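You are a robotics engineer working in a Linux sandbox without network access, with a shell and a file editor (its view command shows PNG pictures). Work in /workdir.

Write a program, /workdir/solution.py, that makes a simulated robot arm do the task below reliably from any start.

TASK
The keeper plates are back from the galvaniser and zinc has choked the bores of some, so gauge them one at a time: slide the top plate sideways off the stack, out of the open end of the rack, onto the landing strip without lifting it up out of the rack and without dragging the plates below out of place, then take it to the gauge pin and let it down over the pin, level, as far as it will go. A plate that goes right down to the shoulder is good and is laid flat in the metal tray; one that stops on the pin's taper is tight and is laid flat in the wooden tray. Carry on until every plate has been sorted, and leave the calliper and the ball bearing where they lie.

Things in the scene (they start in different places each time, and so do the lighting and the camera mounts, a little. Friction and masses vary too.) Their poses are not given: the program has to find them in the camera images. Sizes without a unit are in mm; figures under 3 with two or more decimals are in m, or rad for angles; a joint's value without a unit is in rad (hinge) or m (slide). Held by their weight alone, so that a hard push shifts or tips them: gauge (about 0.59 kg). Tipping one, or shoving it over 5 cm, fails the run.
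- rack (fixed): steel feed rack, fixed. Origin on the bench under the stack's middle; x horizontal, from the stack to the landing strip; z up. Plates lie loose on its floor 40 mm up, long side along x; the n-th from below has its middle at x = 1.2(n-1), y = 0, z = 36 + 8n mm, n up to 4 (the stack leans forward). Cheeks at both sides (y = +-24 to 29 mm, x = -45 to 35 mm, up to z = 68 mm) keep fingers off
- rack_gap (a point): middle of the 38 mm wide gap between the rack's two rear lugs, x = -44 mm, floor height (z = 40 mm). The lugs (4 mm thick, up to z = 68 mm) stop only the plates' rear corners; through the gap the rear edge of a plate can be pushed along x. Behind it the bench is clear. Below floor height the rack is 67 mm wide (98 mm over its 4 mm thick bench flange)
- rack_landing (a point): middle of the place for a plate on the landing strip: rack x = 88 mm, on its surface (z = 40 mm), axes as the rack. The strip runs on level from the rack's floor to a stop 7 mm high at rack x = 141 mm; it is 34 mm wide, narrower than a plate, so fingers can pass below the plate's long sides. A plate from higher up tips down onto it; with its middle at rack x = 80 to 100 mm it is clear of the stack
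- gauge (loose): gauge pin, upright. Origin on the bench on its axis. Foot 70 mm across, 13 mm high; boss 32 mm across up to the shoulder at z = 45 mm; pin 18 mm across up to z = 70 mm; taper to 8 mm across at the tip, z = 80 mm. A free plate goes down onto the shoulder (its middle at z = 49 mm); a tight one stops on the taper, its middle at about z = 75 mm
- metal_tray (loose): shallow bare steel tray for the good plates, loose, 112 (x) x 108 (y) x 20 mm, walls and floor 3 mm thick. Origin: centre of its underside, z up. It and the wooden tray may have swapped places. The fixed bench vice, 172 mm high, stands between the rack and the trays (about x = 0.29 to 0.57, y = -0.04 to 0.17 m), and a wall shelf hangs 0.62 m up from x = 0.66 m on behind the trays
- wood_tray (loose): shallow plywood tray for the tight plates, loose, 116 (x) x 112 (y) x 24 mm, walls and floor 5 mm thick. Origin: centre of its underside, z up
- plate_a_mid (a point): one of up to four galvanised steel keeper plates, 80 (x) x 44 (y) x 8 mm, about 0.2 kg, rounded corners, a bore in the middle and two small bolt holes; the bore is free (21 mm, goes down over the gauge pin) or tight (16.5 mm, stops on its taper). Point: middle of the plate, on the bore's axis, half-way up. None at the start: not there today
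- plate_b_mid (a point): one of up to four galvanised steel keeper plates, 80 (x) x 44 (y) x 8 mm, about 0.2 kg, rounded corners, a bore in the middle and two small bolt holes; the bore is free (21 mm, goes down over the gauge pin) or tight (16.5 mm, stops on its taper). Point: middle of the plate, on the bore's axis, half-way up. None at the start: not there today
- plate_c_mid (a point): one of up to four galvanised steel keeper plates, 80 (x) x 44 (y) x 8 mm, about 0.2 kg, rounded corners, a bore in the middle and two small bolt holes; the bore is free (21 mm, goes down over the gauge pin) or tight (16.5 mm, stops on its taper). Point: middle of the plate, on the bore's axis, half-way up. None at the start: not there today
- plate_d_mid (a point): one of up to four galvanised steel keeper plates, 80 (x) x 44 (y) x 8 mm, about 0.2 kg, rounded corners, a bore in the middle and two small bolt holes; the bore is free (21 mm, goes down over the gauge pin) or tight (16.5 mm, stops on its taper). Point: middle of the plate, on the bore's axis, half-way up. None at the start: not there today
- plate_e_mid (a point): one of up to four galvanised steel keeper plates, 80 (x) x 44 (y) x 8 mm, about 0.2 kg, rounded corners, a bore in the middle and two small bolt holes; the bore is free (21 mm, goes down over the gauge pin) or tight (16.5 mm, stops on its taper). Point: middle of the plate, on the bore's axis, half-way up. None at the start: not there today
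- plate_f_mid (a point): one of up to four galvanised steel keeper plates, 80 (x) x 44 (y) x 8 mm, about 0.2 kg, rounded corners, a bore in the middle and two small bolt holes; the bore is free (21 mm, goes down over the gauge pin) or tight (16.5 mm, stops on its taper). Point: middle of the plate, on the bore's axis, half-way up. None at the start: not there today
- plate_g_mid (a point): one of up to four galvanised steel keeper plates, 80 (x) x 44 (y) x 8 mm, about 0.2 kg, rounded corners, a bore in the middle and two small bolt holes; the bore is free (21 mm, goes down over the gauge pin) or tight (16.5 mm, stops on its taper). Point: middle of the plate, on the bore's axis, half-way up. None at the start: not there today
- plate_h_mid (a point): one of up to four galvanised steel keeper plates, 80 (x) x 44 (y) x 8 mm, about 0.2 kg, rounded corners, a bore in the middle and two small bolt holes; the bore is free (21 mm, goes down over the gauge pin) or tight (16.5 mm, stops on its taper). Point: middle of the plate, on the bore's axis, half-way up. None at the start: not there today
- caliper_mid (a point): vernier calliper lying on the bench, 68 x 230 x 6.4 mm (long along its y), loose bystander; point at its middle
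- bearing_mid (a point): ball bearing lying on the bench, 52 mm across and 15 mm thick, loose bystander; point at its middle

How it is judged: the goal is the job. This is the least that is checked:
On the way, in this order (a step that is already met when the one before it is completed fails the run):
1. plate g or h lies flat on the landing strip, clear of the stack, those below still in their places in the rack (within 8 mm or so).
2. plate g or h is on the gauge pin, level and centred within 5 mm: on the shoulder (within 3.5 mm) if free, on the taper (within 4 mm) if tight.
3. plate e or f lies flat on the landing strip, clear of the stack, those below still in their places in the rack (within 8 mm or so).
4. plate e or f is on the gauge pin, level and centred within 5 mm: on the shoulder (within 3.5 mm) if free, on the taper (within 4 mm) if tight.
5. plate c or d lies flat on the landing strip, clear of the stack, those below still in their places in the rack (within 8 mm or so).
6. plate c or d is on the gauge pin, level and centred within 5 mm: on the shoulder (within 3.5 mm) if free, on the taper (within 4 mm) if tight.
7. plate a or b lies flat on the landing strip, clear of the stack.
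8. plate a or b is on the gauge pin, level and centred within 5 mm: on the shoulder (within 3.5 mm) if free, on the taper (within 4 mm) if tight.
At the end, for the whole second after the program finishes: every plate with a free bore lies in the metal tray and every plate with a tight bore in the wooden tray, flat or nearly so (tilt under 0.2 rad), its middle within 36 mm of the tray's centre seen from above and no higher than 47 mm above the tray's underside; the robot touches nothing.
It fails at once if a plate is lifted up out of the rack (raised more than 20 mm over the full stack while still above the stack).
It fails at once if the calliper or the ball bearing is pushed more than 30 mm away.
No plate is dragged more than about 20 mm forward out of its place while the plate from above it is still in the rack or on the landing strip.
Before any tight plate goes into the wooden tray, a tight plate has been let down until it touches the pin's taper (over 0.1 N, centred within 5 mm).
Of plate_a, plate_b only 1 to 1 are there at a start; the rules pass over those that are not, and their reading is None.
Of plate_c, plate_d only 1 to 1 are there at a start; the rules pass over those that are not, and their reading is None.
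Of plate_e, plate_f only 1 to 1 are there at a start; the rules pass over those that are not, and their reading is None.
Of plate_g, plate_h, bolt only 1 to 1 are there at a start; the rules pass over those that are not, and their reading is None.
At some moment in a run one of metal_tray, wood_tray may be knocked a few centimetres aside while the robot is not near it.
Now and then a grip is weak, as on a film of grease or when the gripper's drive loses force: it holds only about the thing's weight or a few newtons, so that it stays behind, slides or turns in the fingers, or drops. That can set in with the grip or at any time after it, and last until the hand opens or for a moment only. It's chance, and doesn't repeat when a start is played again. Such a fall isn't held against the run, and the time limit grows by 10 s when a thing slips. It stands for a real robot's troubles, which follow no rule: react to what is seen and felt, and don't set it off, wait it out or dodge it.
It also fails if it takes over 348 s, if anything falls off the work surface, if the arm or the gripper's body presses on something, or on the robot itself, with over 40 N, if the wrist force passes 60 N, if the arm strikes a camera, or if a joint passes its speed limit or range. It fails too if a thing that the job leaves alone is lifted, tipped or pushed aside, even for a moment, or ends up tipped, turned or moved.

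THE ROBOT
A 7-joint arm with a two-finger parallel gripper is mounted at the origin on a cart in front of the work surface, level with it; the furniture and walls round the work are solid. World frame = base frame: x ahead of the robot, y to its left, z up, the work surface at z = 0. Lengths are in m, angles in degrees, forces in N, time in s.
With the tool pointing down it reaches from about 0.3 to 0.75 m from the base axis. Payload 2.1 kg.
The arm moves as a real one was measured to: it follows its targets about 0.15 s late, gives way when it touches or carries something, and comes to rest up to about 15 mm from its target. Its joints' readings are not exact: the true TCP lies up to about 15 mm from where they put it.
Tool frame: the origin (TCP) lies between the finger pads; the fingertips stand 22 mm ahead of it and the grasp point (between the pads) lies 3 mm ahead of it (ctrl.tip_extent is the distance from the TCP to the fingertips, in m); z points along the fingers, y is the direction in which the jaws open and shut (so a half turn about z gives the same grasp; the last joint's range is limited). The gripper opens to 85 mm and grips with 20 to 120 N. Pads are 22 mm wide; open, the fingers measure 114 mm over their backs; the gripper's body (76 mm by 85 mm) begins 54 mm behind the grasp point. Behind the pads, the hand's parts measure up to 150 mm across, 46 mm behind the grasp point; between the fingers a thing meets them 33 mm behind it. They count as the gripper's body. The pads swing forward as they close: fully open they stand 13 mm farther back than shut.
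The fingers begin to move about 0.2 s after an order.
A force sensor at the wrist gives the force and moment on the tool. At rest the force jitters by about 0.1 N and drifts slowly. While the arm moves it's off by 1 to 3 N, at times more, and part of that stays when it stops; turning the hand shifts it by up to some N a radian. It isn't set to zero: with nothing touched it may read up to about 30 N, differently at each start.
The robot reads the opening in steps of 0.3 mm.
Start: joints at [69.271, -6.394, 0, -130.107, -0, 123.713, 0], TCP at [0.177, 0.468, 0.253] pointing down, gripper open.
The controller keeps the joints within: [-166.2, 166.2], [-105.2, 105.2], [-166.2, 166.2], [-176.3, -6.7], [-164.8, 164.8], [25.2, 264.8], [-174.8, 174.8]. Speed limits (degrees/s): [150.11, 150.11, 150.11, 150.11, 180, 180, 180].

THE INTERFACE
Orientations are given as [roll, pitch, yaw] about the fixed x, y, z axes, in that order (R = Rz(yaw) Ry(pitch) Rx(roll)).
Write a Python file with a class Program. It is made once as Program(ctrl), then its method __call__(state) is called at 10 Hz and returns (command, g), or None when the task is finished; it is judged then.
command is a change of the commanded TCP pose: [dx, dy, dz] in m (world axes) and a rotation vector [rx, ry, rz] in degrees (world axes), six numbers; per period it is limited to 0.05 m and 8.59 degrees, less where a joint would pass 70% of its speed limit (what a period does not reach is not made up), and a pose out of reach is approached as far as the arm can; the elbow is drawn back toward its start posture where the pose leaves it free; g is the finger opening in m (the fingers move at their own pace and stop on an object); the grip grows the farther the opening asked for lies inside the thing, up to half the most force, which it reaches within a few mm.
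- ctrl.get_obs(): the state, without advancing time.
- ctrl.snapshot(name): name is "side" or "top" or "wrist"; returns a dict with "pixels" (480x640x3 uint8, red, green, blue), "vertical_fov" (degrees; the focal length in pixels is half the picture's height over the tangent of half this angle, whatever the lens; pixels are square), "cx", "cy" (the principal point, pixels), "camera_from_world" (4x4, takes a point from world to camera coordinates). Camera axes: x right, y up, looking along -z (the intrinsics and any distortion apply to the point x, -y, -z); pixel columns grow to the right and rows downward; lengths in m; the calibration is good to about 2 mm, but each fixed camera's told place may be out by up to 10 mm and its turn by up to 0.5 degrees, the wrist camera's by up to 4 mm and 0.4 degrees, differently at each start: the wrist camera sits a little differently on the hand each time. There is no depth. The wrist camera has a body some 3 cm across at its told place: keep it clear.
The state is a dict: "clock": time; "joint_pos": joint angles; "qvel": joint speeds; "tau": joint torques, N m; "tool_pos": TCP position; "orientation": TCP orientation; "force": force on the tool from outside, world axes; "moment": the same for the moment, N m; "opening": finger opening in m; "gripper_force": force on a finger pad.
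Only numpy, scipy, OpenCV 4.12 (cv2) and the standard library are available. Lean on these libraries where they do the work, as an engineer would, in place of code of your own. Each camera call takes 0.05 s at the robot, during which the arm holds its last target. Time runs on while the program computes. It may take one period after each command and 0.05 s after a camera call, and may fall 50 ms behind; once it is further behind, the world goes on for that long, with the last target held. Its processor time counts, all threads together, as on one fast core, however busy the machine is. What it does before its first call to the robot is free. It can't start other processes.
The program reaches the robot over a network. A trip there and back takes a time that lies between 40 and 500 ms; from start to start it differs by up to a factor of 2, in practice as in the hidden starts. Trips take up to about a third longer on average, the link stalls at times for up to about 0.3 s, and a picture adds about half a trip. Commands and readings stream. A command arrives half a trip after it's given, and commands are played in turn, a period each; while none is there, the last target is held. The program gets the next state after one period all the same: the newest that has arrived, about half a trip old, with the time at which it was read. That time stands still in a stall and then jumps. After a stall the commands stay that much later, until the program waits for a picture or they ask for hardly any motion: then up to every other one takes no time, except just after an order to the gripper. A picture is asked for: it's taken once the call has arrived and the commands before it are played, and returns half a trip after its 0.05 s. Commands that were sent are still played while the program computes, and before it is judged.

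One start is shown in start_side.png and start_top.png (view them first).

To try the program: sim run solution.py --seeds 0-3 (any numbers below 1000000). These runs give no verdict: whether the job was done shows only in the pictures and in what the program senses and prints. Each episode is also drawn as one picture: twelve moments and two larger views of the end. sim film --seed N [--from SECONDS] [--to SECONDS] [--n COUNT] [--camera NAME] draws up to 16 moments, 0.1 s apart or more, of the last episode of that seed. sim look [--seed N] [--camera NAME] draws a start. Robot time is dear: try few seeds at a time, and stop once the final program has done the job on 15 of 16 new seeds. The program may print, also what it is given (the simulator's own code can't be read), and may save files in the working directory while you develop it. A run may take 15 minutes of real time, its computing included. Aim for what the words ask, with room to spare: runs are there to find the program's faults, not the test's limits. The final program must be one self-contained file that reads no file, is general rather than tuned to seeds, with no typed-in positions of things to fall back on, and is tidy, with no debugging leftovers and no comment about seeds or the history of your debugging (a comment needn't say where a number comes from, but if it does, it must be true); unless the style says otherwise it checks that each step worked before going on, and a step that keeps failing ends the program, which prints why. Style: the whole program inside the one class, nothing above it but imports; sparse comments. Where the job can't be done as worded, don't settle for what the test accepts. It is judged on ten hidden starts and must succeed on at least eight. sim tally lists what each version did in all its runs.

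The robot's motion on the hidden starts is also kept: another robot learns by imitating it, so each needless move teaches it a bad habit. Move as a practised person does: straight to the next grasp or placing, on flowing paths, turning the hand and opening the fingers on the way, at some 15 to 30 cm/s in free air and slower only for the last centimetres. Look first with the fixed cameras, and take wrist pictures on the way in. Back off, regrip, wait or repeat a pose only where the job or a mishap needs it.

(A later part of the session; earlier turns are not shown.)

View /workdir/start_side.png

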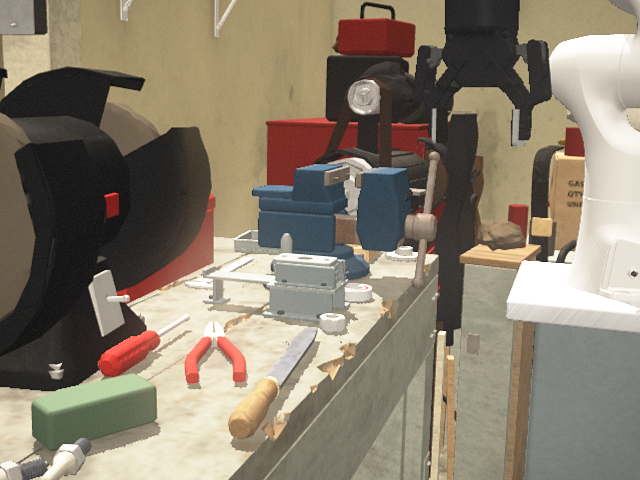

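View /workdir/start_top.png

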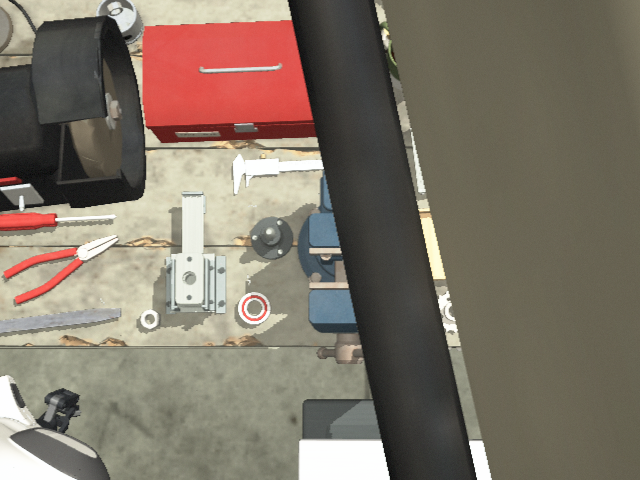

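```bash
cd /workdir; mkdir -p log; cat > p1.py <<'E'
import numpy as np, cv2, pickle
from scipy.spatial.transform import Rotation as Rot
class Program:
    def __init__(s, ctrl):
        s.c=ctrl; s.log=[]; s.pics=[]; s.gen=s.run(); s.g=0.085
    def __call__(s, st):
        s.st=st
        r=next(s.gen,None)
        if r is None:
            pickle.dump((s.log,s.pics),open('/workdir/log/p1.pkl','wb')); return None
        s.log.append((st,s.p.copy(),s.yaw,s.g))
        return r
    def snap(s,n):
        p=s.c.snapshot(n); s.pics.append((n,p,s.c.get_obs(),len(s.log)))
    def go(s,p,yaw,T):
        p0=s.p.copy(); y0=s.yaw; n=int(T*10)
        for i in range(1,n+1):
            u=i/n; u=u**3*(10-15*u+6*u*u)
            q=p0+(np.array(p)-p0)*u; y=y0+(yaw-y0)*u
            d=np.r_[q-s.p,0,0,y-s.yaw]; s.p=q; s.yaw=y
            yield d,s.g
    def wait(s,T):
        for i in range(int(T*10)): yield np.zeros(6),s.g
    def run(s):
        s.p=np.array([0.177,0.468,0.253]); s.yaw=69.271
        for n in ['top','side','wrist']: s.snap(n)
        yield from s.go([0.37,0.335,0.16],-8,2); yield from s.wait(1)
        s.snap('wrist'); s.snap('side')
        s.g=0
        yield from s.go([0.345,0.335,0.115],-8,1); yield from s.wait(1.5)
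        s.snap('wrist'); s.snap('side')
        for d in ([0.002,0,0],[0.002,0,0],[0.002,0,0],[-.002,0,0],[-.002,0,0],[-.002,0,0],[0,0,.002],[0,0,.002],[0,0,.002],[0,.002,0],[0,.002,0],[0,.002,0]):
            yield from s.go(s.p+d,-8,.2); yield from s.wait(.6)
        yield from s.go(s.p+[0.1,-.014,0],-8,1.5); yield from s.wait(1)
        s.snap('wrist')
        s.g=0.044
        yield from s.go([0.485,0.315,0.115],-8,1); yield from s.wait(1)
        s.snap('wrist'); s.snap('side')
        yield from s.go([0.51,0.225,0.14],-60,1.5); yield from s.wait(1)
        s.snap('wrist'); s.snap('side')
        yield from s.go([0.51,0.225,0.26],-30,1)
        yield from s.go([0.51,0.05,0.27],0,1.2); s.snap('wrist')
        yield from s.go([0.53,-0.08,0.25],0,1.2); yield from s.wait(1)
        s.snap('wrist'); s.snap('side'); s.snap('top')
        yield from s.go([0.53,-0.08,0.25],80,1.5); yield from s.wait(1)
        s.snap('wrist'); s.snap('side')
E
sim run p1.py --seeds 0; python3 -c "
import pickle,cv2,numpy as np
L,P=pickle.load(open('log/p1.pkl','rb'))
w=[p[1]['pixels'][...,::-1] for p in P if p[0]=='wrist']
cv2.imwrite('m.png',np.vstack([np.hstack(w[i*3:i*3+3]) for i in range(3)]))
w=[p[1]['pixels'][...,::-1] for p in P if p[0]=='side'][1:]
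cv2.imwrite('m2.png',np.vstack([np.hstack(w[i*3:i*3+3]) for i in range(2)]))
np.set_printoptions(precision=1,suppress=True,linewidth=200)
for i,(st,p,y,g) in enumerate(L): print(i,'%.2f'%st['clock'],p*1e3,(st['tool_pos']-p)*1e3,'%.1f'%y,st['orientation'],st['force'],'%.1f'%(st['opening']*1e3))
"
```

View /workdir/m.png

View /workdir/m2.png

```text
seed 0: ran (36.58 s)
  peaks (forces smoothed over 0.04 s; joint_speed as a share of its limit): {'wrist_N': 1.41, 'joint_speed': 0.47}
seed 0 drawn, picture: /workdir/pics/film_3_0.png
1 run
0 0.00 [177.2 467.8 252.9] [-0.3 -0.3 -1.9] 69.2 [180.    0.3  69.3] [ 2.6  4.8 -8.1] 85.4
1 0.93 [178.7 466.9 252.2] [-1.7  0.7 -1.2] 68.6 [-180.     0.3   69.3] [ 2.5  4.8 -8.2] 85.4
2 1.04 [182.1 464.5 250.5] [-5.2  3.1  0.5] 67.2 [-180.     0.3   69.3] [ 2.5  4.8 -7.9] 85.4
3 1.13 [188.2 460.3 247.6] [-11.2   7.2   3.4] 64.8 [-180.     0.3   69.3] [ 2.6  4.8 -8.1] 85.4
4 1.25 [197.  454.2 243.4] [-20.   13.3   7.6] 61.3 [-180.     0.3   69.3] [ 2.5  4.8 -8.2] 85.1
5 1.35 [208.5 446.3 237.8] [-31.3  21.1  13.1] 56.7 [-180.     0.3   69.2] [ 2.   5.  -8.2] 85.1
6 1.44 [222.4 436.7 231.1] [-43.   29.4  19.3] 51.1 [-180.     0.3   68.8] [ 1.9  4.9 -8. ] 85.1
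7 1.54 [238.3 425.8 223.5] [-53.4  36.1  24.7] 44.7 [-180.     0.6   67.2] [ 1.8  5.8 -8. ] 85.1
8 1.62 [255.5 413.9 215.2] [-65.3  43.4  30.5] 37.8 [-180.     0.9   65.4] [ 1.8  5.8 -7.5] 85.1
9 1.73 [273.5 401.5 206.5] [-72.8  48.   34.3] 30.6 [-180.     1.2   61.6] [ 2.6  6.  -8.2] 85.1
10 1.82 [291.5 389.1 197.8] [-79.1  52.3  37.3] 23.4 [-180.     1.3   57.4] [ 2.1  5.6 -8.7] 85.1
11 1.93 [308.7 377.2 189.5] [-80.   52.8  37.6] 16.5 [-180.     1.4   51.4] [ 3.9  5.4 -8. ] 85.1
12 2.05 [324.6 366.3 181.9] [-74.8  48.8  35. ] 10.2 [-180.     1.4   43.4] [ 4.6  5.  -7.8] 85.1
13 2.14 [338.5 356.7 175.2] [-72.5  46.8  33.9] 4.6 [180.    1.4  37. ] [ 2.3  5.5 -7.8] 85.1
14 2.23 [350.  348.8 169.6] [-67.6  43.1  31.7] -0.0 [179.9   1.3  30.6] [ 3.7  4.6 -7.8] 85.1
15 2.34 [358.8 342.7 165.4] [-58.5  36.4  27.2] -3.5 [179.8   1.2  23.4] [ 4.3  4.9 -8.2] 85.1
16 2.42 [364.9 338.5 162.5] [-51.4  31.3  23.8] -5.9 [179.7   1.1  17.9] [ 3.9  4.  -9.1] 85.1
17 2.54 [368.3 336.1 160.8] [-37.4  21.4  17. ] -7.3 [179.5   1.   10.8] [ 2.7  3.3 -8. ] 85.1
18 2.65 [369.8 335.2 160.1] [-25.4  12.3  10.5] -7.9 [179.4   0.8   5.1] [ 4.8  3.1 -8.2] 85.1
19 2.74 [370. 335. 160.] [-17.    5.7   5.6] -8.0 [179.3   0.7   1.3] [ 4.9  4.  -9.6] 85.1
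20 2.83 [370. 335. 160.] [-10.9   0.9   1.9] -8.0 [179.3   0.6  -1.8] [ 4.6  3.5 -8.3] 85.1
21 2.94 [370. 335. 160.] [-6.6 -2.5 -0.8] -8.0 [179.2   0.5  -4.2] [ 4.9  3.3 -8.4] 85.1
22 3.05 [370. 335. 160.] [-4.4 -4.2 -1.8] -8.0 [179.2   0.4  -5.6] [ 4.4  2.6 -8. ] 85.1
23 3.12 [370. 335. 160.] [-3.7 -4.5 -1.8] -8.0 [179.3   0.4  -6.1] [ 4.3  3.1 -8.5] 85.1
24 3.25 [370. 335. 160.] [-3.4 -4.5 -1.6] -8.0 [179.3   0.3  -6.4] [ 4.2  2.8 -8. ] 85.1
25 3.33 [370. 335. 160.] [-3.4 -4.4 -1.6] -8.0 [179.3   0.3  -6.5] [ 4.1  3.  -8.2] 85.1
26 3.42 [370. 335. 160.] [-3.5 -4.3 -1.6] -8.0 [179.3   0.3  -6.5] [ 4.   2.9 -8.1] 85.1
27 3.54 [370. 335. 160.] [-3.5 -4.3 -1.6] -8.0 [179.3   0.4  -6.6] [ 4.   3.  -8.2] 85.1
28 3.65 [370. 335. 160.] [-3.5 -4.3 -1.6] -8.0 [179.3   0.4  -6.6] [ 3.9  3.  -8.2] 85.1
29 3.75 [370. 335. 160.] [-3.5 -4.3 -1.6] -8.0 [179.3   0.4  -6.6] [ 4.   3.  -8.3] 85.1
30 3.85 [369.8 335.  159.6] [-3.3 -4.3 -1.2] -8.0 [179.3   0.4  -6.6] [ 3.9  3.  -8.2] 85.1
31 4.57 [368.6 335.  157.4] [-2.1 -4.3  1. ] -8.0 [179.3   0.4  -6.6] [ 4.   3.  -8.2] 85.1
32 4.67 [365.9 335.  152.7] [ 0.5 -4.3  5.7] -8.0 [179.3   0.4  -6.6] [ 4.   2.9 -8.3] 85.1
33 4.76 [362.1 335.  145.7] [ 4.4 -4.3 12.7] -8.0 [179.3   0.4  -6.6] [ 4.   3.  -8.3] 85.1
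34 4.86 [357.5 335.  137.5] [ 8.8 -4.2 20.8] -8.0 [179.3   0.4  -6.6] [ 4.   2.8 -8.3] 81.7
35 4.93 [352.9 335.  129.3] [13.1 -4.  28.6] -8.0 [179.3   0.4  -6.6] [ 4.4  3.2 -7.9] 71.5
36 5.06 [349.1 335.  122.3] [15.5 -3.1 32.3] -8.0 [179.1   0.5  -6.6] [ 4.6  2.6 -7.8] 53.6
37 5.16 [346.4 335.  117.6] [15.3 -2.5 30.8] -8.0 [179.    0.6  -6.6] [ 3.4  2.5 -8.8] 38.3
38 5.27 [345.2 335.  115.4] [12.2 -2.3 24.1] -8.0 [178.8   0.6  -6.5] [ 4.9  2.2 -8. ] 21.0
39 5.36 [345. 335. 115.] [ 8.2 -2.5 16.3] -8.0 [178.8   0.6  -6.5] [ 4.2  3.2 -7.9] 6.8
40 5.47 [345. 335. 115.] [ 3.6 -2.6  7.6] -8.0 [178.7   0.6  -6.5] [ 3.6  2.9 -8.4] 0.0
41 5.55 [345. 335. 115.] [ 1.1 -2.5  2.6] -8.0 [178.7   0.6  -6.5] [ 4.   3.2 -7.8] 0.0
42 5.64 [345. 335. 115.] [-0.5 -2.4 -0.7] -8.0 [178.8   0.6  -6.5] [ 3.6  3.  -8.6] 0.0
43 5.76 [345. 335. 115.] [-0.9 -2.1 -1.8] -8.0 [178.8   0.5  -6.5] [ 4.2  2.7 -8.2] 0.0
44 5.86 [345. 335. 115.] [-0.6 -2.1 -1.7] -8.0 [178.9   0.5  -6.6] [ 4.3  3.  -8.1] 0.0
45 5.96 [345. 335. 115.] [-0.4 -2.2 -1.7] -8.0 [178.9   0.5  -6.6] [ 4.3  3.  -8.2] 0.0
46 6.07 [345. 335. 115.] [-0.4 -2.2 -1.7] -8.0 [178.9   0.5  -6.6] [ 4.3  3.  -8. ] 0.0
47 6.17 [345. 335. 115.] [-0.5 -2.1 -1.7] -8.0 [178.9   0.5  -6.6] [ 4.1  3.  -8.1] 0.0
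48 6.26 [345. 335. 115.] [-0.5 -2.1 -1.7] -8.0 [178.9   0.5  -6.6] [ 4.3  3.  -8.2] 0.0
49 6.36 [345. 335. 115.] [-0.5 -2.1 -1.7] -8.0 [178.9   0.5  -6.6] [ 4.3  3.  -8.3] 0.0
50 6.46 [345. 335. 115.] [-0.5 -2.1 -1.7] -8.0 [178.9   0.5  -6.6] [ 4.3  2.9 -8.3] 0.0
51 6.56 [345. 335. 115.] [-0.5 -2.1 -1.7] -8.0 [178.9   0.5  -6.6] [ 4.3  2.8 -8.3] 0.0
52 6.65 [345. 335. 115.] [-0.5 -2.1 -1.7] -8.0 [178.9   0.5  -6.6] [ 4.3  3.  -8.3] 0.0
53 6.76 [345. 335. 115.] [-0.5 -2.  -1.7] -8.0 [179.    0.5  -6.6] [ 4.3  3.  -8.1] 0.0
54 6.87 [345. 335. 115.] [-0.6 -2.  -1.7] -8.0 [179.    0.5  -6.6] [ 4.2  3.  -8.2] 0.0
55 6.96 [346. 335. 115.] [-1.6 -2.  -1.7] -8.0 [179.    0.5  -6.6] [ 4.2  3.1 -8.2] 0.0
56 7.70 [347. 335. 115.] [-2.6 -2.  -1.7] -8.0 [179.    0.5  -6.6] [ 4.2  3.  -8.2] 0.0
57 7.79 [347. 335. 115.] [-2.6 -2.  -1.7] -8.0 [179.    0.5  -6.6] [ 4.3  3.1 -8.3] 0.0
58 7.88 [347. 335. 115.] [-2.6 -2.  -1.7] -8.0 [179.    0.5  -6.6] [ 4.2  3.  -8.1] 0.0
59 7.99 [347. 335. 115.] [-2.2 -2.2 -1.7] -8.0 [179.    0.5  -6.6] [ 4.   2.8 -8.3] 0.0
60 8.09 [347. 335. 115.] [-1.7 -2.5 -1.6] -8.0 [179.    0.5  -6.7] [ 4.2  3.3 -8. ] 0.0
61 8.18 [347. 335. 115.] [-1.4 -2.7 -1.6] -8.0 [179.    0.5  -6.8] [ 4.3  3.  -8.1] 0.0
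62 8.30 [347. 335. 115.] [-1.3 -2.7 -1.6] -8.0 [179.    0.5  -6.8] [ 4.3  3.  -8.2] 0.0
63 8.39 [348. 335. 115.] [-2.4 -2.6 -1.6] -8.0 [179.1   0.5  -6.8] [ 4.   2.9 -8. ] 0.0
64 8.49 [349. 335. 115.] [-3.5 -2.5 -1.6] -8.0 [179.1   0.5  -6.7] [ 4.2  3.  -8.1] 0.0
65 8.60 [349. 335. 115.] [-3.5 -2.5 -1.6] -8.0 [179.1   0.5  -6.8] [ 4.1  2.9 -8. ] 0.0
66 8.70 [349. 335. 115.] [-3.5 -2.6 -1.6] -8.0 [179.1   0.5  -6.8] [ 4.1  3.  -8.1] 0.0
67 8.80 [349. 335. 115.] [-3.2 -2.7 -1.6] -8.0 [179.1   0.5  -6.8] [ 4.2  3.  -8.1] 0.0
68 8.90 [349. 335. 115.] [-2.6 -3.  -1.5] -8.0 [179.1   0.5  -6.9] [ 4.1  2.9 -8.3] 0.0
69 8.97 [349. 335. 115.] [-2.3 -3.3 -1.5] -8.0 [179.1   0.5  -6.9] [ 4.1  2.6 -8. ] 0.0
70 9.10 [349. 335. 115.] [-2.2 -3.3 -1.5] -8.0 [179.1   0.5  -6.9] [ 3.9  2.9 -8.1] 0.0
71 9.18 [350. 335. 115.] [-3.3 -3.2 -1.5] -8.0 [179.1   0.5  -6.9] [ 3.9  2.9 -8. ] 0.0
72 9.29 [351. 335. 115.] [-4.4 -3.1 -1.5] -8.0 [179.1   0.5  -6.9] [ 4.1  2.9 -8.1] 0.0
73 9.40 [351. 335. 115.] [-4.4 -3.1 -1.5] -8.0 [179.1   0.5  -6.9] [ 4.1  2.8 -8. ] 0.0
74 9.45 [351. 335. 115.] [-4.4 -3.1 -1.5] -8.0 [179.1   0.5  -6.9] [ 4.   2.9 -8.1] 0.0
75 9.59 [351. 335. 115.] [-4.1 -3.3 -1.5] -8.0 [179.2   0.5  -6.9] [ 4.2  2.9 -7.9] 0.0
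76 9.70 [351. 335. 115.] [-3.5 -3.6 -1.4] -8.0 [179.2   0.4  -7. ] [ 4.1  2.8 -8.2] 0.0
77 9.79 [351. 335. 115.] [-3.1 -3.9 -1.4] -8.0 [179.2   0.4  -7.1] [ 4.   2.9 -8.1] 0.0
78 9.89 [351. 335. 115.] [-3.1 -3.9 -1.4] -8.0 [179.2   0.4  -7.1] [ 3.9  2.7 -8.1] 0.0
79 9.98 [350. 335. 115.] [-2.2 -3.8 -1.4] -8.0 [179.2   0.4  -7.1] [ 3.9  2.8 -8.1] 0.0
80 10.10 [349. 335. 115.] [-1.3 -3.7 -1.4] -8.0 [179.2   0.4  -7.1] [ 4.   2.7 -8. ] 0.0
81 10.18 [349. 335. 115.] [-1.3 -3.7 -1.4] -8.0 [179.2   0.4  -7.1] [ 4.1  2.8 -8.1] 0.0
82 10.30 [349. 335. 115.] [-1.2 -3.7 -1.4] -8.0 [179.2   0.4  -7.1] [ 4.1  2.7 -8. ] 0.0
83 10.39 [349. 335. 115.] [-1.4 -3.6 -1.4] -8.0 [179.2   0.4  -7. ] [ 4.1  2.9 -8.3] 0.0
84 10.50 [349. 335. 115.] [-1.8 -3.1 -1.4] -8.0 [179.2   0.4  -7. ] [ 4.2  3.  -7.9] 0.0
85 10.59 [349. 335. 115.] [-2.2 -2.7 -1.4] -8.0 [179.2   0.4  -6.9] [ 4.2  3.1 -8. ] 0.0
86 10.70 [349. 335. 115.] [-2.3 -2.7 -1.4] -8.0 [179.2   0.5  -6.9] [ 4.3  2.9 -8. ] 0.0
87 10.78 [348. 335. 115.] [-1.2 -2.7 -1.4] -8.0 [179.2   0.5  -6.9] [ 4.1  2.9 -8. ] 0.0
88 10.88 [347. 335. 115.] [-0.1 -2.8 -1.4] -8.0 [179.2   0.5  -6.9] [ 4.1  3.  -7.9] 0.0
89 10.99 [347. 335. 115.] [-0.1 -2.8 -1.4] -8.0 [179.2   0.5  -6.9] [ 4.   3.1 -8.1] 0.0
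90 11.09 [347. 335. 115.] [-0.2 -2.8 -1.4] -8.0 [179.2   0.5  -6.9] [ 4.2  3.  -8. ] 0.0
91 11.20 [347. 335. 115.] [-0.3 -2.6 -1.4] -8.0 [179.2   0.5  -6.9] [ 4.   3.1 -8.3] 0.0
92 11.29 [347. 335. 115.] [-0.7 -2.2 -1.4] -8.0 [179.2   0.5  -6.8] [ 3.8  2.8 -8.3] 0.0
93 11.40 [347. 335. 115.] [-1.1 -1.8 -1.4] -8.0 [179.3   0.5  -6.8] [ 3.9  2.9 -8.2] 0.0
94 11.49 [347. 335. 115.] [-1.2 -1.7 -1.4] -8.0 [179.3   0.5  -6.7] [ 4.   3.  -8.3] 0.0
95 11.57 [346. 335. 115.] [-0.1 -1.8 -1.4] -8.0 [179.3   0.5  -6.8] [ 4.1  3.  -8.2] 0.0
96 11.69 [345. 335. 115.] [ 1.  -1.8 -1.4] -8.0 [179.3   0.5  -6.8] [ 4.   3.  -8.1] 0.0
97 11.79 [345. 335. 115.] [ 1.  -1.9 -1.4] -8.0 [179.3   0.5  -6.8] [ 4.3  3.  -8.4] 0.0
98 11.87 [345. 335. 115.] [ 0.9 -1.8 -1.4] -8.0 [179.3   0.5  -6.8] [ 4.   2.9 -8.2] 0.0
99 11.99 [345. 335. 115.] [ 0.8 -1.7 -1.4] -8.0 [179.3   0.5  -6.7] [ 4.3  3.  -8.2] 0.0
100 12.09 [345. 335. 115.] [ 0.4 -1.3 -1.4] -8.0 [179.3   0.5  -6.7] [ 4.5  3.  -8.2] 0.0
101 12.19 [345. 335. 115.] [-0.  -0.9 -1.4] -8.0 [179.3   0.5  -6.7] [ 4.2  2.9 -8.4] 0.0
102 12.30 [345. 335. 115.] [-0.1 -0.8 -1.4] -8.0 [179.3   0.5  -6.7] [ 4.1  3.1 -8.3] 0.0
103 12.40 [345. 335. 116.] [-0.1 -0.8 -2.4] -8.0 [179.3   0.5  -6.7] [ 4.1  3.  -8.1] 0.0
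104 12.48 [345. 335. 117.] [-0.1 -0.8 -3.4] -8.0 [179.3   0.5  -6.7] [ 4.2  3.  -8.1] 0.0
105 12.57 [345. 335. 117.] [-0.1 -0.8 -3.4] -8.0 [179.3   0.5  -6.7] [ 4.2  3.  -8.1] 0.0
106 12.69 [345. 335. 117.] [-0.1 -0.9 -3.4] -8.0 [179.3   0.5  -6.7] [ 4.2  3.  -8.2] 0.0
107 12.79 [345. 335. 117.] [-0.1 -0.9 -3.4] -8.0 [179.3   0.5  -6.7] [ 4.3  3.1 -8.2] 0.0
108 12.90 [345. 335. 117.] [-0.1 -0.9 -3.4] -8.0 [179.3   0.5  -6.7] [ 4.3  3.1 -8.1] 0.0
109 12.98 [345. 335. 117.] [-0.1 -0.9 -3.4] -8.0 [179.3   0.5  -6.7] [ 4.2  3.  -8.1] 0.0
110 13.10 [345. 335. 117.] [-0.1 -0.9 -3.4] -8.0 [179.3   0.5  -6.7] [ 4.3  3.  -8.4] 0.0
111 13.20 [345. 335. 118.] [-0.1 -0.9 -4.4] -8.0 [179.3   0.5  -6.7] [ 4.3  3.1 -8.1] 0.0
112 13.29 [345. 335. 119.] [-0.1 -0.9 -5.4] -8.0 [179.3   0.5  -6.7] [ 4.2  3.1 -8.2] 0.0
113 13.38 [345. 335. 119.] [-0.1 -0.9 -5.4] -8.0 [179.3   0.5  -6.7] [ 4.3  3.  -8.2] 0.0
114 13.50 [345. 335. 119.] [-0.1 -0.9 -5.4] -8.0 [179.3   0.5  -6.7] [ 4.3  3.  -8.2] 0.0
115 13.60 [345. 335. 119.] [-0.1 -0.9 -5.4] -8.0 [179.3   0.5  -6.7] [ 4.1  2.9 -8.2] 0.0
116 13.69 [345. 335. 119.] [-0.1 -0.8 -5.4] -8.0 [179.3   0.5  -6.7] [ 4.3  3.1 -8. ] 0.0
117 13.79 [345. 335. 119.] [-0.1 -0.8 -5.4] -8.0 [179.3   0.5  -6.7] [ 4.1  3.  -8.2] 0.0
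118 13.89 [345. 335. 119.] [-0.1 -0.8 -5.4] -8.0 [179.3   0.5  -6.7] [ 4.3  3.  -8.3] 0.0
119 13.97 [345. 335. 120.] [-0.1 -0.8 -6.4] -8.0 [179.3   0.5  -6.7] [ 4.2  2.9 -8.2] 0.0
120 14.10 [345. 335. 121.] [-0.1 -0.8 -7.4] -8.0 [179.3   0.5  -6.7] [ 4.2  3.  -8.1] 0.0
121 14.18 [345. 335. 121.] [-0.1 -0.8 -7.4] -8.0 [179.3   0.5  -6.7] [ 4.2  3.1 -8.2] 0.0
122 14.29 [345. 335. 121.] [-0.1 -0.8 -7.4] -8.0 [179.3   0.5  -6.7] [ 4.3  3.1 -8.2] 0.0
123 14.39 [345. 335. 121.] [-0.1 -0.8 -7.4] -8.0 [179.3   0.5  -6.7] [ 4.2  3.  -8.3] 0.0
124 14.50 [345. 335. 121.] [ 0.1 -0.6 -6.8] -8.0 [179.3   0.4  -6.7] [ 4.3  3.2 -8.1] 0.0
125 14.60 [345. 335. 121.] [ 0.3 -0.4 -6.1] -8.0 [179.4   0.4  -6.7] [ 4.2  3.1 -8.1] 0.0
126 14.70 [345. 335. 121.] [ 0.5 -0.3 -5.7] -8.0 [179.4   0.4  -6.7] [ 4.2  2.9 -8.2] 0.0
127 14.78 [345. 336. 121.] [ 0.5 -1.2 -5.6] -8.0 [179.4   0.4  -6.7] [ 4.1  3.  -8.4] 0.0
128 14.90 [345. 337. 121.] [ 0.5 -2.2 -5.6] -8.0 [179.4   0.4  -6.7] [ 4.1  2.9 -8.3] 0.0
129 15.00 [345. 337. 121.] [ 0.5 -2.2 -5.6] -8.0 [179.4   0.4  -6.7] [ 4.1  2.9 -8.4] 0.0
130 15.10 [345. 337. 121.] [ 0.5 -2.2 -5.6] -8.0 [179.4   0.4  -6.7] [ 4.3  3.  -8.3] 0.0
131 15.20 [345. 337. 121.] [ 0.3 -2.1 -5.6] -8.0 [179.4   0.4  -6.7] [ 4.1  2.7 -8.3] 0.0
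132 15.30 [345. 337. 121.] [-0.2 -1.6 -5.6] -8.0 [179.4   0.4  -6.7] [ 4.2  2.8 -8.3] 0.0
133 15.38 [345. 337. 121.] [-0.5 -1.2 -5.6] -8.0 [179.4   0.4  -6.7] [ 4.1  2.7 -8.3] 0.0
134 15.49 [345. 337. 121.] [-0.6 -1.1 -5.6] -8.0 [179.4   0.4  -6.7] [ 4.1  2.8 -8.4] 0.0
135 15.59 [345. 338. 121.] [-0.6 -2.1 -5.6] -8.0 [179.4   0.4  -6.7] [ 4.   2.8 -8.2] 0.0
136 15.69 [345. 339. 121.] [-0.6 -3.1 -5.6] -8.0 [179.4   0.4  -6.7] [ 4.1  2.8 -8.4] 0.0
137 15.79 [345. 339. 121.] [-0.6 -3.1 -5.6] -8.0 [179.4   0.4  -6.7] [ 4.3  2.9 -8.4] 0.0
138 15.90 [345. 339. 121.] [-0.6 -3.1 -5.6] -8.0 [179.4   0.4  -6.7] [ 4.2  2.8 -8.4] 0.0
139 15.98 [345. 339. 121.] [-0.6 -3.1 -5.6] -8.0 [179.4   0.4  -6.7] [ 4.3  2.9 -8.4] 0.0
140 16.09 [345. 339. 121.] [-0.8 -2.5 -5.4] -8.0 [179.5   0.4  -6.7] [ 4.3  3.  -8.2] 0.0
141 16.18 [345. 339. 121.] [-0.9 -1.9 -5.2] -8.0 [179.5   0.3  -6.7] [ 4.1  3.  -8.1] 0.0
142 16.30 [345. 339. 121.] [-0.9 -1.7 -5.1] -8.0 [179.5   0.3  -6.7] [ 4.3  2.7 -8.3] 0.0
143 16.39 [345. 340. 121.] [-0.9 -2.7 -5.1] -8.0 [179.5   0.3  -6.7] [ 4.1  2.8 -8.1] 0.0
144 16.50 [345. 341. 121.] [-0.9 -3.7 -5.1] -8.0 [179.5   0.3  -6.7] [ 4.2  2.9 -8.2] 0.0
145 16.57 [345. 341. 121.] [-0.9 -3.7 -5.1] -8.0 [179.5   0.3  -6.7] [ 4.1  2.9 -8.2] 0.0
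146 16.69 [345. 341. 121.] [-0.9 -3.7 -5.1] -8.0 [179.5   0.3  -6.7] [ 4.1  3.  -8.2] 0.0
147 16.79 [345. 341. 121.] [-0.9 -3.5 -5. ] -8.0 [179.5   0.3  -6.7] [ 4.1  2.7 -8.5] 0.0
148 16.89 [345. 341. 121.] [-0.9 -2.9 -4.7] -8.0 [179.6   0.3  -6.7] [ 4.6  2.6 -8.1] 0.0
149 16.98 [345. 341. 121.] [-1.  -2.2 -4.4] -8.0 [179.6   0.3  -6.7] [ 4.4  2.9 -8.1] 0.0
150 17.08 [345. 341. 121.] [-1.  -2.  -4.3] -8.0 [179.6   0.3  -6.7] [ 4.3  2.7 -8. ] 0.0
151 17.20 [345.3 341.  121. ] [-1.3 -2.  -4.3] -8.0 [179.6   0.3  -6.7] [ 4.3  2.7 -8.1] 0.0
152 17.27 [346.9 340.7 121. ] [-2.9 -1.7 -4.3] -8.0 [179.6   0.3  -6.7] [ 4.2  2.8 -8.2] 0.0
153 17.39 [350.8 340.2 121. ] [-6.8 -1.2 -4.3] -8.0 [179.6   0.3  -6.7] [ 4.4  2.6 -8.1] 0.0
154 17.48 [357.2 339.3 121. ] [-13.2  -0.3  -4.3] -8.0 [179.6   0.3  -6.7] [ 4.2  2.7 -8.3] 0.0
155 17.59 [366.  338.1 121. ] [-22.    0.9  -4.3] -8.0 [179.6   0.3  -6.7] [ 4.2  2.8 -8.2] 0.0
156 17.70 [376.7 336.6 121. ] [-32.5   2.6  -4.1] -8.0 [179.6   0.2  -6.7] [ 3.7  2.9 -8.3] 0.0
157 17.79 [388.8 334.9 121. ] [-43.1   4.2  -3.4] -8.0 [179.7   0.2  -6.8] [ 3.7  2.9 -8.1] 0.0
158 17.89 [401.2 333.1 121. ] [-51.7   5.2  -1.8] -8.0 [179.9   0.   -7.2] [ 4.1  3.9 -8.3] 0.0
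159 18.00 [413.3 331.4 121. ] [-56.6   5.8   0.1] -8.0 [-179.8   -0.2   -7.9] [ 3.   3.6 -8.4] 0.0
160 18.07 [424.  329.9 121. ] [-60.4   6.3   0.8] -8.0 [-179.7   -0.4   -8.4] [ 3.6  3.7 -7.8] 0.0
161 18.20 [432.8 328.7 121. ] [-54.6   5.5   1.1] -8.0 [-179.4   -0.7   -8.7] [ 3.2  1.8 -8.8] 0.0
162 18.29 [439.2 327.8 121. ] [-48.7   4.8   0.7] -8.0 [-179.3   -0.9   -8.8] [ 4.5  2.6 -7.7] 0.0
163 18.38 [443.1 327.3 121. ] [-41.1   4.    0.2] -8.0 [-179.1   -1.2   -8.8] [ 4.7  3.4 -7. ] 0.0
164 18.50 [444.7 327.  121. ] [-27.1   2.5  -0.7] -8.0 [-179.1   -1.4   -8.8] [ 3.7  2.6 -8.4] 0.0
165 18.60 [445. 327. 121.] [-17.    1.3  -1.2] -8.0 [-179.1   -1.5   -8.7] [ 3.5  3.5 -8.2] 0.0
166 18.68 [445. 327. 121.] [-10.1   0.6  -1.5] -8.0 [-179.2   -1.5   -8.7] [ 4.   3.1 -8.2] 0.0
167 18.77 [445. 327. 121.] [-4.6  0.2 -1.8] -8.0 [-179.3   -1.5   -8.7] [ 4.6  2.9 -7.6] 0.0
168 18.89 [445. 327. 121.] [-0.6  0.1 -2.3] -8.0 [-179.4   -1.4   -8.6] [ 4.7  2.9 -8. ] 0.0
169 19.00 [445. 327. 121.] [ 0.6  0.4 -2.6] -8.0 [-179.4   -1.4   -8.6] [ 4.2  2.5 -8.2] 0.0
170 19.10 [445. 327. 121.] [ 0.7  0.4 -2.7] -8.0 [-179.5   -1.4   -8.6] [ 4.2  2.8 -8. ] 0.0
171 19.18 [445. 327. 121.] [ 0.6  0.4 -2.7] -8.0 [-179.5   -1.3   -8.6] [ 4.   2.7 -8. ] 0.0
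172 19.28 [445. 327. 121.] [ 0.6  0.4 -2.7] -8.0 [-179.5   -1.3   -8.6] [ 4.   2.9 -8.1] 0.0
173 19.39 [445. 327. 121.] [ 0.6  0.4 -2.7] -8.0 [-179.5   -1.3   -8.6] [ 4.2  2.9 -8.1] 0.0
174 19.49 [445. 327. 121.] [ 0.6  0.3 -2.7] -8.0 [-179.5   -1.3   -8.6] [ 4.3  2.7 -8.1] 0.0
175 19.59 [445. 327. 121.] [ 0.7  0.3 -2.7] -8.0 [-179.5   -1.3   -8.6] [ 4.2  3.  -8.2] 0.0
176 19.68 [445.3 326.9 120.9] [ 0.4  0.3 -2.7] -8.0 [-179.5   -1.3   -8.6] [ 4.1  3.  -8.1] 0.0
177 20.15 [447.3 326.3 120.7] [-1.4  0.7 -2.4] -8.0 [-179.5   -1.3   -8.7] [ 4.3  2.9 -7.9] 0.0
178 20.24 [451.5 325.  120. ] [-5.6  1.9 -1.7] -8.0 [-179.5   -1.3   -8.7] [ 4.1  3.  -7.9] 0.0
179 20.33 [457.7 323.2 119.1] [-11.8   3.8  -0.8] -8.0 [-179.5   -1.3   -8.7] [ 4.2  3.1 -8. ] 0.0
180 20.43 [465. 321. 118.] [-19.    5.9   0.3] -8.0 [-179.5   -1.3   -8.7] [ 4.1  3.  -8.1] 1.4
181 20.54 [472.3 318.8 116.9] [-25.1   7.5   1.7] -8.0 [-179.4   -1.4   -8.7] [ 3.8  3.1 -7.8] 16.9
182 20.65 [478.5 317.  116. ] [-27.8   7.8   2.8] -8.0 [-179.4   -1.4   -8.7] [ 3.9  2.8 -8.2] 33.2
183 20.72 [482.7 315.7 115.3] [-28.5   7.6   3.3] -8.0 [-179.4   -1.5   -8.7] [ 3.6  2.7 -8.5] 42.7
184 20.85 [484.7 315.1 115.1] [-21.2   4.7   2.5] -8.0 [-179.4   -1.5   -8.7] [ 4.1  2.6 -7.4] 44.1
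185 20.93 [485. 315. 115.] [-15.8   2.9   1.6] -8.0 [-179.4   -1.6   -8.7] [ 3.6  2.4 -8.7] 44.1
186 21.05 [485. 315. 115.] [-7.5  0.5 -0.3] -8.0 [-179.5   -1.6   -8.7] [ 3.8  2.7 -8.1] 44.1
187 21.14 [485. 315. 115.] [-2.9 -0.6 -1.4] -8.0 [-179.5   -1.6   -8.7] [ 4.4  3.3 -7.9] 44.1
188 21.25 [485. 315. 115.] [ 0.4 -1.  -2.4] -8.0 [-179.6   -1.5   -8.6] [ 4.8  2.8 -8. ] 44.1
189 21.32 [485. 315. 115.] [ 1.2 -0.9 -2.7] -8.0 [-179.6   -1.5   -8.6] [ 4.2  2.9 -8.2] 44.1
190 21.44 [485. 315. 115.] [ 1.4 -0.7 -2.7] -8.0 [-179.7   -1.5   -8.6] [ 3.9  3.1 -7.8] 44.1
191 21.53 [485. 315. 115.] [ 1.4 -0.7 -2.7] -8.0 [-179.7   -1.5   -8.6] [ 3.9  3.3 -7.9] 44.1
192 21.64 [485. 315. 115.] [ 1.4 -0.7 -2.7] -8.0 [-179.7   -1.5   -8.6] [ 4.   3.2 -8.1] 44.1
193 21.73 [485. 315. 115.] [ 1.3 -0.6 -2.7] -8.0 [-179.7   -1.5   -8.6] [ 4.1  3.2 -8.1] 44.1
194 21.85 [485. 315. 115.] [ 1.2 -0.5 -2.7] -8.0 [-179.7   -1.5   -8.6] [ 4.3  3.1 -7.9] 44.1
195 21.94 [485. 315. 115.] [ 1.2 -0.4 -2.7] -8.0 [-179.7   -1.5   -8.6] [ 4.1  3.2 -7.9] 44.1
196 22.05 [485.1 314.8 115.1] [ 1.1 -0.1 -2.8] -8.1 [-179.7   -1.5   -8.6] [ 4.   3.1 -7.9] 44.1
197 22.82 [485.5 313.3 115.5] [ 0.6  1.4 -3.2] -9.0 [-179.6   -1.4   -8.6] [ 4.1  3.4 -8.2] 44.1
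198 22.90 [486.4 309.8 116.4] [-0.4  4.9 -4.2] -11.0 [-179.6   -1.4   -8.6] [ 4.1  3.1 -8. ] 44.1
199 23.03 [488. 304. 118.] [-2.  10.7 -5.8] -14.3 [-179.6   -1.4   -8.6] [ 4.   3.2 -8. ] 44.1
200 23.12 [490.2 296.1 120.2] [-4.  18.4 -8. ] -18.9 [-179.6   -1.4   -8.6] [ 3.9  3.2 -7.8] 44.1
201 23.23 [492.9 286.4 122.9] [ -6.1  27.  -10.7] -24.5 [-179.6   -1.4   -8.8] [ 3.4  3.7 -7.9] 44.1
202 23.32 [495.9 275.6 125.9] [ -7.5  35.1 -13.8] -30.8 [-179.6   -1.4   -9.3] [ 3.9  3.5 -8.1] 44.1
203 23.43 [499.1 264.4 129.1] [ -7.7  41.1 -17. ] -37.2 [-179.6   -1.3  -11.8] [ 3.8  3.6 -7.3] 44.1
204 23.52 [502.1 253.6 132.1] [ -7.1  45.4 -19.7] -43.5 [-179.7   -1.3  -15.1] [ 4.3  4.1 -9.4] 44.1
205 23.62 [504.8 243.9 134.8] [ -5.5  46.8 -20.9] -49.1 [-179.7   -1.3  -19.5] [ 4.5  3.1 -8.4] 44.1
206 23.73 [507. 236. 137.] [ -2.3  43.5 -19.4] -53.7 [-179.7   -1.3  -25.6] [ 3.8  2.8 -7.5] 44.1
207 23.81 [508.6 230.2 138.6] [ -0.1  40.  -17.8] -57.0 [-179.7   -1.3  -30.8] [ 5.5  2.8 -8.4] 44.1
208 23.93 [509.5 226.7 139.5] [  2.7  30.1 -14.7] -59.0 [-179.7   -1.2  -38. ] [ 4.7  1.  -8.3] 44.1
209 24.02 [509.9 225.2 139.9] [  4.5  21.9 -12.5] -59.9 [-179.6   -1.2  -43.3] [ 3.4  2.4 -8.5] 44.1
210 24.06 [510. 225. 140.] [  5.2  18.2 -11.4] -60.0 [-179.6   -1.2  -45.5] [ 3.2  2.1 -9. ] 44.1
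211 24.06 [510. 225. 140.] [  5.2  18.2 -11.4] -60.0 [-179.6   -1.2  -45.5] [ 3.2  2.1 -9. ] 44.1
212 24.33 [510. 225. 140.] [ 8.1  2.8 -6.7] -60.0 [-179.4   -1.1  -55.6] [ 3.4  0.7 -7.5] 44.1
213 24.43 [510. 225. 140.] [ 7.9  2.1 -6.4] -60.0 [-179.4   -1.   -56.6] [ 3.4  1.3 -7.7] 44.1
214 24.51 [510. 225. 140.] [ 7.7  2.1 -6.5] -60.0 [-179.4   -1.   -57.1] [ 3.2  1.3 -8. ] 44.1
215 24.63 [510. 225. 140.] [ 7.8  1.8 -6.6] -60.0 [-179.4   -1.   -57.8] [ 3.4  1.8 -8.2] 44.1
216 24.73 [510. 225. 140.] [ 8.   1.2 -6.6] -60.0 [-179.4   -1.   -58.2] [ 2.9  1.4 -8.1] 44.1
217 24.82 [510. 225. 140.] [ 8.3  0.6 -6.6] -60.0 [-179.4   -1.   -58.3] [ 3.4  1.6 -8.4] 44.1
218 24.90 [510. 225. 140.] [ 8.4  0.3 -6.6] -60.0 [-179.4   -1.   -58.4] [ 3.4  1.4 -8.1] 44.1
219 25.02 [510. 225. 140.] [ 8.3  0.6 -6.7] -60.0 [-179.4   -0.9  -58.5] [ 3.5  1.3 -8.4] 44.1
220 25.12 [510. 225. 140.] [ 8.1  0.9 -6.7] -60.0 [-179.4   -0.9  -58.5] [ 3.3  1.3 -8.2] 44.1
221 25.23 [510. 225. 141.] [ 8.   1.1 -7.8] -59.7 [-179.4   -0.8  -58.5] [ 3.6  1.2 -8.2] 44.1
222 26.13 [510. 225. 147.] [  7.7   1.8 -13.7] -58.3 [-179.4   -0.5  -58.6] [ 3.4  1.3 -8. ] 44.1
223 26.24 [510.  225.  159.6] [  7.7   1.8 -26.3] -55.1 [-179.4   -0.5  -58.6] [ 3.4  1.3 -7.9] 44.1
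224 26.32 [510.  225.  178.1] [  7.7   1.8 -44.8] -50.5 [-179.4   -0.5  -58.6] [ 3.4  1.3 -7.9] 44.1
225 26.43 [510. 225. 200.] [  7.7   2.1 -66.2] -45.0 [-179.3   -0.4  -58.6] [ 3.5  0.8 -8.5] 44.1
226 26.54 [510.  225.  221.9] [  7.2   3.  -84.7] -39.5 [-179.2   -0.3  -58.5] [ 3.8  1.6 -9.4] 44.1
227 26.62 [510.  225.  240.4] [  6.5   4.  -96.4] -34.9 [-179.1   -0.2  -57.3] [ 2.4  1.9 -9.3] 44.1
228 26.73 [510. 225. 253.] [  6.5   4.9 -91.9] -31.7 [-178.9   -0.2  -54. ] [ 2.9  0.5 -9.3] 44.1
229 26.83 [510. 225. 259.] [  7.1   5.  -75.7] -30.3 [-178.8   -0.2  -49.7] [ 1.3  1.7 -9.6] 44.1
230 26.92 [510. 225. 260.] [  7.    4.9 -56.1] -30.0 [-178.6   -0.2  -45.5] [ 3.8  2.6 -8.7] 44.1
231 26.92 [510.  224.1 260.1] [  7.    5.8 -56.2] -29.8 [-178.6   -0.2  -45.5] [ 3.8  2.6 -8.7] 44.1
232 27.14 [510.  218.8 260.4] [  4.1  10.1 -11.8] -28.9 [-178.5   -0.3  -35.6] [ 4.5  1.5 -7.1] 44.1
233 27.22 [510.  206.9 261. ] [ 3.2 21.6 -5.8] -26.9 [-178.5   -0.3  -33.6] [ 3.7  1.9 -7.1] 44.1
234 27.34 [510.  188.3 262.1] [ 2.4 40.  -4.9] -23.7 [-178.7   -0.3  -31.9] [ 4.3  2.6 -8.2] 44.1
235 27.43 [510.  164.3 263.5] [ 2.  63.7 -6.5] -19.6 [-178.8   -0.3  -31.4] [ 4.   2.3 -8.1] 44.1
236 27.53 [510.  137.5 265. ] [ 2.1 90.  -8.1] -15.0 [-178.9   -0.3  -31. ] [ 4.1  2.7 -7.9] 44.1
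237 27.63 [510.  110.7 266.5] [  3.  113.7  -9.8] -10.4 [-179.    -0.4  -30.3] [ 3.4  3.4 -7.5] 44.1
238 27.74 [510.   86.7 267.9] [  5.8 128.1 -11.5] -6.3 [-179.2   -0.3  -28.7] [ 3.5  3.6 -7.7] 44.1
239 27.83 [510.   68.1 269. ] [  9.1 131.6 -12.9] -3.1 [-179.5   -0.3  -26.5] [ 3.8  4.6 -7.9] 44.1
240 27.93 [510.   56.2 269.6] [ 11.8 119.4 -13.2] -1.1 [-179.7   -0.2  -23.2] [ 3.6  1.8 -9. ] 44.1
241 28.03 [510.   50.9 269.9] [ 13.   95.9 -11.7] -0.2 [-179.8   -0.1  -19.3] [ 5.2  3.4 -7.5] 44.1
242 28.13 [510.  50. 270.] [12.6 67.5 -9. ] 0.0 [-179.7   -0.1  -15. ] [ 4.9  3.4 -8.4] 44.1
243 28.23 [510.1  49.3 269.9] [11.3 44.1 -6.6] 0.0 [-179.6   -0.2  -11.2] [ 3.5  2.8 -7.7] 44.1
244 28.84 [510.7  45.4 269.3] [ 6.3  6.5 -3.1] 0.0 [-179.5   -0.4   -1.2] [ 4.2  3.6 -8.2] 44.1
245 28.94 [512.1  36.5 267.9] [ 4.9 15.3 -1.8] 0.0 [-179.5   -0.4   -1.1] [ 4.3  3.6 -8. ] 44.1
246 29.05 [514.2  22.7 265.8] [ 2.8 29.1  0.4] 0.0 [-179.5   -0.4   -1.1] [ 4.   3.6 -8. ] 44.1
247 29.15 [516.9   4.9 263.1] [ 0.1 46.8  3.1] 0.0 [-179.5   -0.4   -1.1] [ 4.4  3.6 -8. ] 44.1
248 29.26 [520. -15. 260.] [-2.9 63.9  5.9] 0.0 [-179.6   -0.3   -1. ] [ 3.8  4.1 -7.9] 44.1
249 29.36 [523.1 -34.9 256.9] [-5.8 75.7  8.4] 0.0 [-179.6   -0.3   -1. ] [ 3.8  3.9 -7.6] 44.1
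250 29.43 [525.8 -52.7 254.2] [-8.4 83.6 10.4] 0.0 [-179.7   -0.2   -1.1] [ 4.1  4.1 -7. ] 44.1
251 29.55 [527.9 -66.5 252.1] [-10.3  76.5  11.2] 0.0 [-179.7   -0.1   -1.2] [ 4.4  4.8 -8.5] 44.1
252 29.65 [529.3 -75.4 250.7] [-12.   64.2   9.7] 0.0 [-179.7    0.2   -1.2] [ 4.1  3.9 -9. ] 44.1
253 29.76 [529.9 -79.3 250.1] [-13.2  45.5   6.1] 0.0 [-179.7    0.5   -1.2] [ 3.5  4.2 -7.5] 44.1
254 29.85 [530. -80. 250.] [-12.1  29.2   3.2] 0.0 [-179.8    0.5   -1.2] [ 4.4  3.6 -9.2] 44.1
255 29.96 [530. -80. 250.] [-9.7 13.6  0.6] 0.0 [-180.     0.5   -1.1] [ 4.5  3.3 -8.6] 44.1
256 30.04 [530. -80. 250.] [-7.9  5.6 -0.8] 0.0 [179.9   0.6  -1. ] [ 4.1  2.2 -8.3] 44.1
257 30.15 [530. -80. 250.] [-6.2  0.3 -2. ] 0.0 [179.8   0.6  -0.9] [ 3.9  2.7 -7.8] 44.1
258 30.15 [530. -80. 250.] [-6.2  0.3 -2. ] 0.0 [179.8   0.6  -0.9] [ 3.9  2.7 -7.8] 44.1
259 30.32 [530. -80. 250.] [-5.  -0.4 -2.4] 0.0 [179.8   0.7  -0.8] [ 4.1  3.2 -8.2] 44.1
260 30.46 [530. -80. 250.] [-4.8  0.4 -2.2] 0.0 [179.8   0.6  -0.7] [ 4.3  3.3 -8.1] 44.1
261 30.55 [530. -80. 250.] [-4.8  0.3 -2.2] 0.0 [179.8   0.6  -0.7] [ 4.2  3.  -8.2] 44.1
262 30.66 [530. -80. 250.] [-4.8  0.1 -2.2] 0.0 [179.7   0.6  -0.7] [ 4.3  3.1 -8. ] 44.1
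263 30.76 [530. -80. 250.] [-4.8  0.  -2.2] 0.0 [179.7   0.6  -0.7] [ 4.2  3.3 -8. ] 44.1
264 30.85 [530. -80. 250.] [-4.8  0.1 -2.2] 0.0 [179.7   0.6  -0.7] [ 4.4  3.4 -8. ] 44.1
265 30.95 [530. -80. 250.] [-4.8  0.1 -2.2] 0.2 [179.7   0.6  -0.7] [ 4.1  3.2 -7.9] 44.1
266 32.17 [530. -80. 250.] [-4.8 -0.  -2.2] 1.5 [179.7   0.6  -0.7] [ 4.2  3.3 -7.9] 44.1
267 32.27 [530. -80. 250.] [-4.8  0.  -2.2] 4.6 [179.7   0.6  -0.7] [ 4.1  3.2 -7.9] 44.1
268 32.38 [530. -80. 250.] [-4.8  0.  -2.2] 9.7 [179.7   0.6  -0.7] [ 4.2  3.2 -8. ] 44.1
269 32.48 [530. -80. 250.] [-4.8  0.1 -2.2] 16.8 [179.7   0.6  -0.6] [ 4.2  3.4 -7.7] 44.1
270 32.57 [530. -80. 250.] [-4.8  0.1 -2.2] 25.4 [179.7   0.6   0.1] [ 4.1  3.2 -7.9] 44.1
271 32.68 [530. -80. 250.] [-4.8  0.1 -2.2] 35.0 [179.8   0.7   2.6] [ 4.   3.6 -7.8] 44.1
272 32.77 [530. -80. 250.] [-4.8 -0.1 -2.2] 45.0 [179.8   0.7   6.2] [ 4.3  3.5 -7.4] 44.1
273 32.88 [530. -80. 250.] [-4.8 -0.3 -2.2] 54.6 [179.9   0.7  12.5] [ 4.6  3.  -8.4] 44.1
274 32.98 [530. -80. 250.] [-4.9 -0.5 -2.2] 63.2 [180.    0.7  19.2] [ 4.1  3.9 -7.9] 44.1
275 33.08 [530. -80. 250.] [-4.9 -0.6 -2.2] 70.3 [-180.     0.7   27.4] [ 4.2  4.4 -8. ] 44.1
276 33.18 [530. -80. 250.] [-4.9 -0.7 -2.2] 75.4 [-179.8    0.7   36.5] [ 4.7  4.9 -7.2] 44.1
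277 33.28 [530. -80. 250.] [-4.9 -0.7 -2.2] 78.5 [-179.7    0.7   45. ] [ 4.2  6.2 -8.1] 44.1
278 33.38 [530. -80. 250.] [-4.9 -0.7 -2.2] 79.8 [-179.7    0.6   53.5] [ 2.3  4.7 -7.9] 44.1
279 33.48 [530. -80. 250.] [-4.9 -0.7 -2.2] 80.0 [-179.6    0.6   61. ] [ 3.1  5.9 -7.9] 44.1
280 33.57 [530. -80. 250.] [-4.9 -0.7 -2.2] 80.0 [-179.5    0.5   66.2] [ 2.9  4.6 -7.8] 44.1
281 33.67 [530. -80. 250.] [-4.9 -0.6 -2.2] 80.0 [-179.5    0.5   71.1] [ 2.7  5.  -7.4] 44.1
282 33.77 [530. -80. 250.] [-4.9 -0.4 -2.2] 80.0 [-179.5    0.5   73.7] [ 2.8  4.8 -7.9] 44.1
283 33.88 [530. -80. 250.] [-4.8 -0.2 -2.2] 80.0 [-179.5    0.4   75. ] [ 2.5  4.7 -7.7] 44.1
284 33.98 [530. -80. 250.] [-4.8 -0.1 -2.2] 80.0 [-179.5    0.4   75.5] [ 2.1  4.7 -8. ] 44.1
285 34.08 [530. -80. 250.] [-4.8 -0.  -2.2] 80.0 [-179.5    0.4   75.7] [ 2.4  4.9 -7.9] 44.1
286 34.17 [530. -80. 250.] [-4.8 -0.  -2.1] 80.0 [-179.5    0.4   75.7] [ 2.2  4.9 -7.9] 44.1
287 34.27 [530. -80. 250.] [-4.8 -0.  -2.1] 80.0 [-179.5    0.4   75.8] [ 2.3  4.8 -8. ] 44.1
288 34.36 [530. -80. 250.] [-4.8 -0.1 -2.2] 80.0 [-179.5    0.4   75.8] [ 2.4  5.  -8. ] 44.1
289 34.48 [530. -80. 250.] [-4.8 -0.  -2.1] 80.0 [-179.5    0.4   75.8] [ 2.3  4.9 -8. ] 44.1
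```

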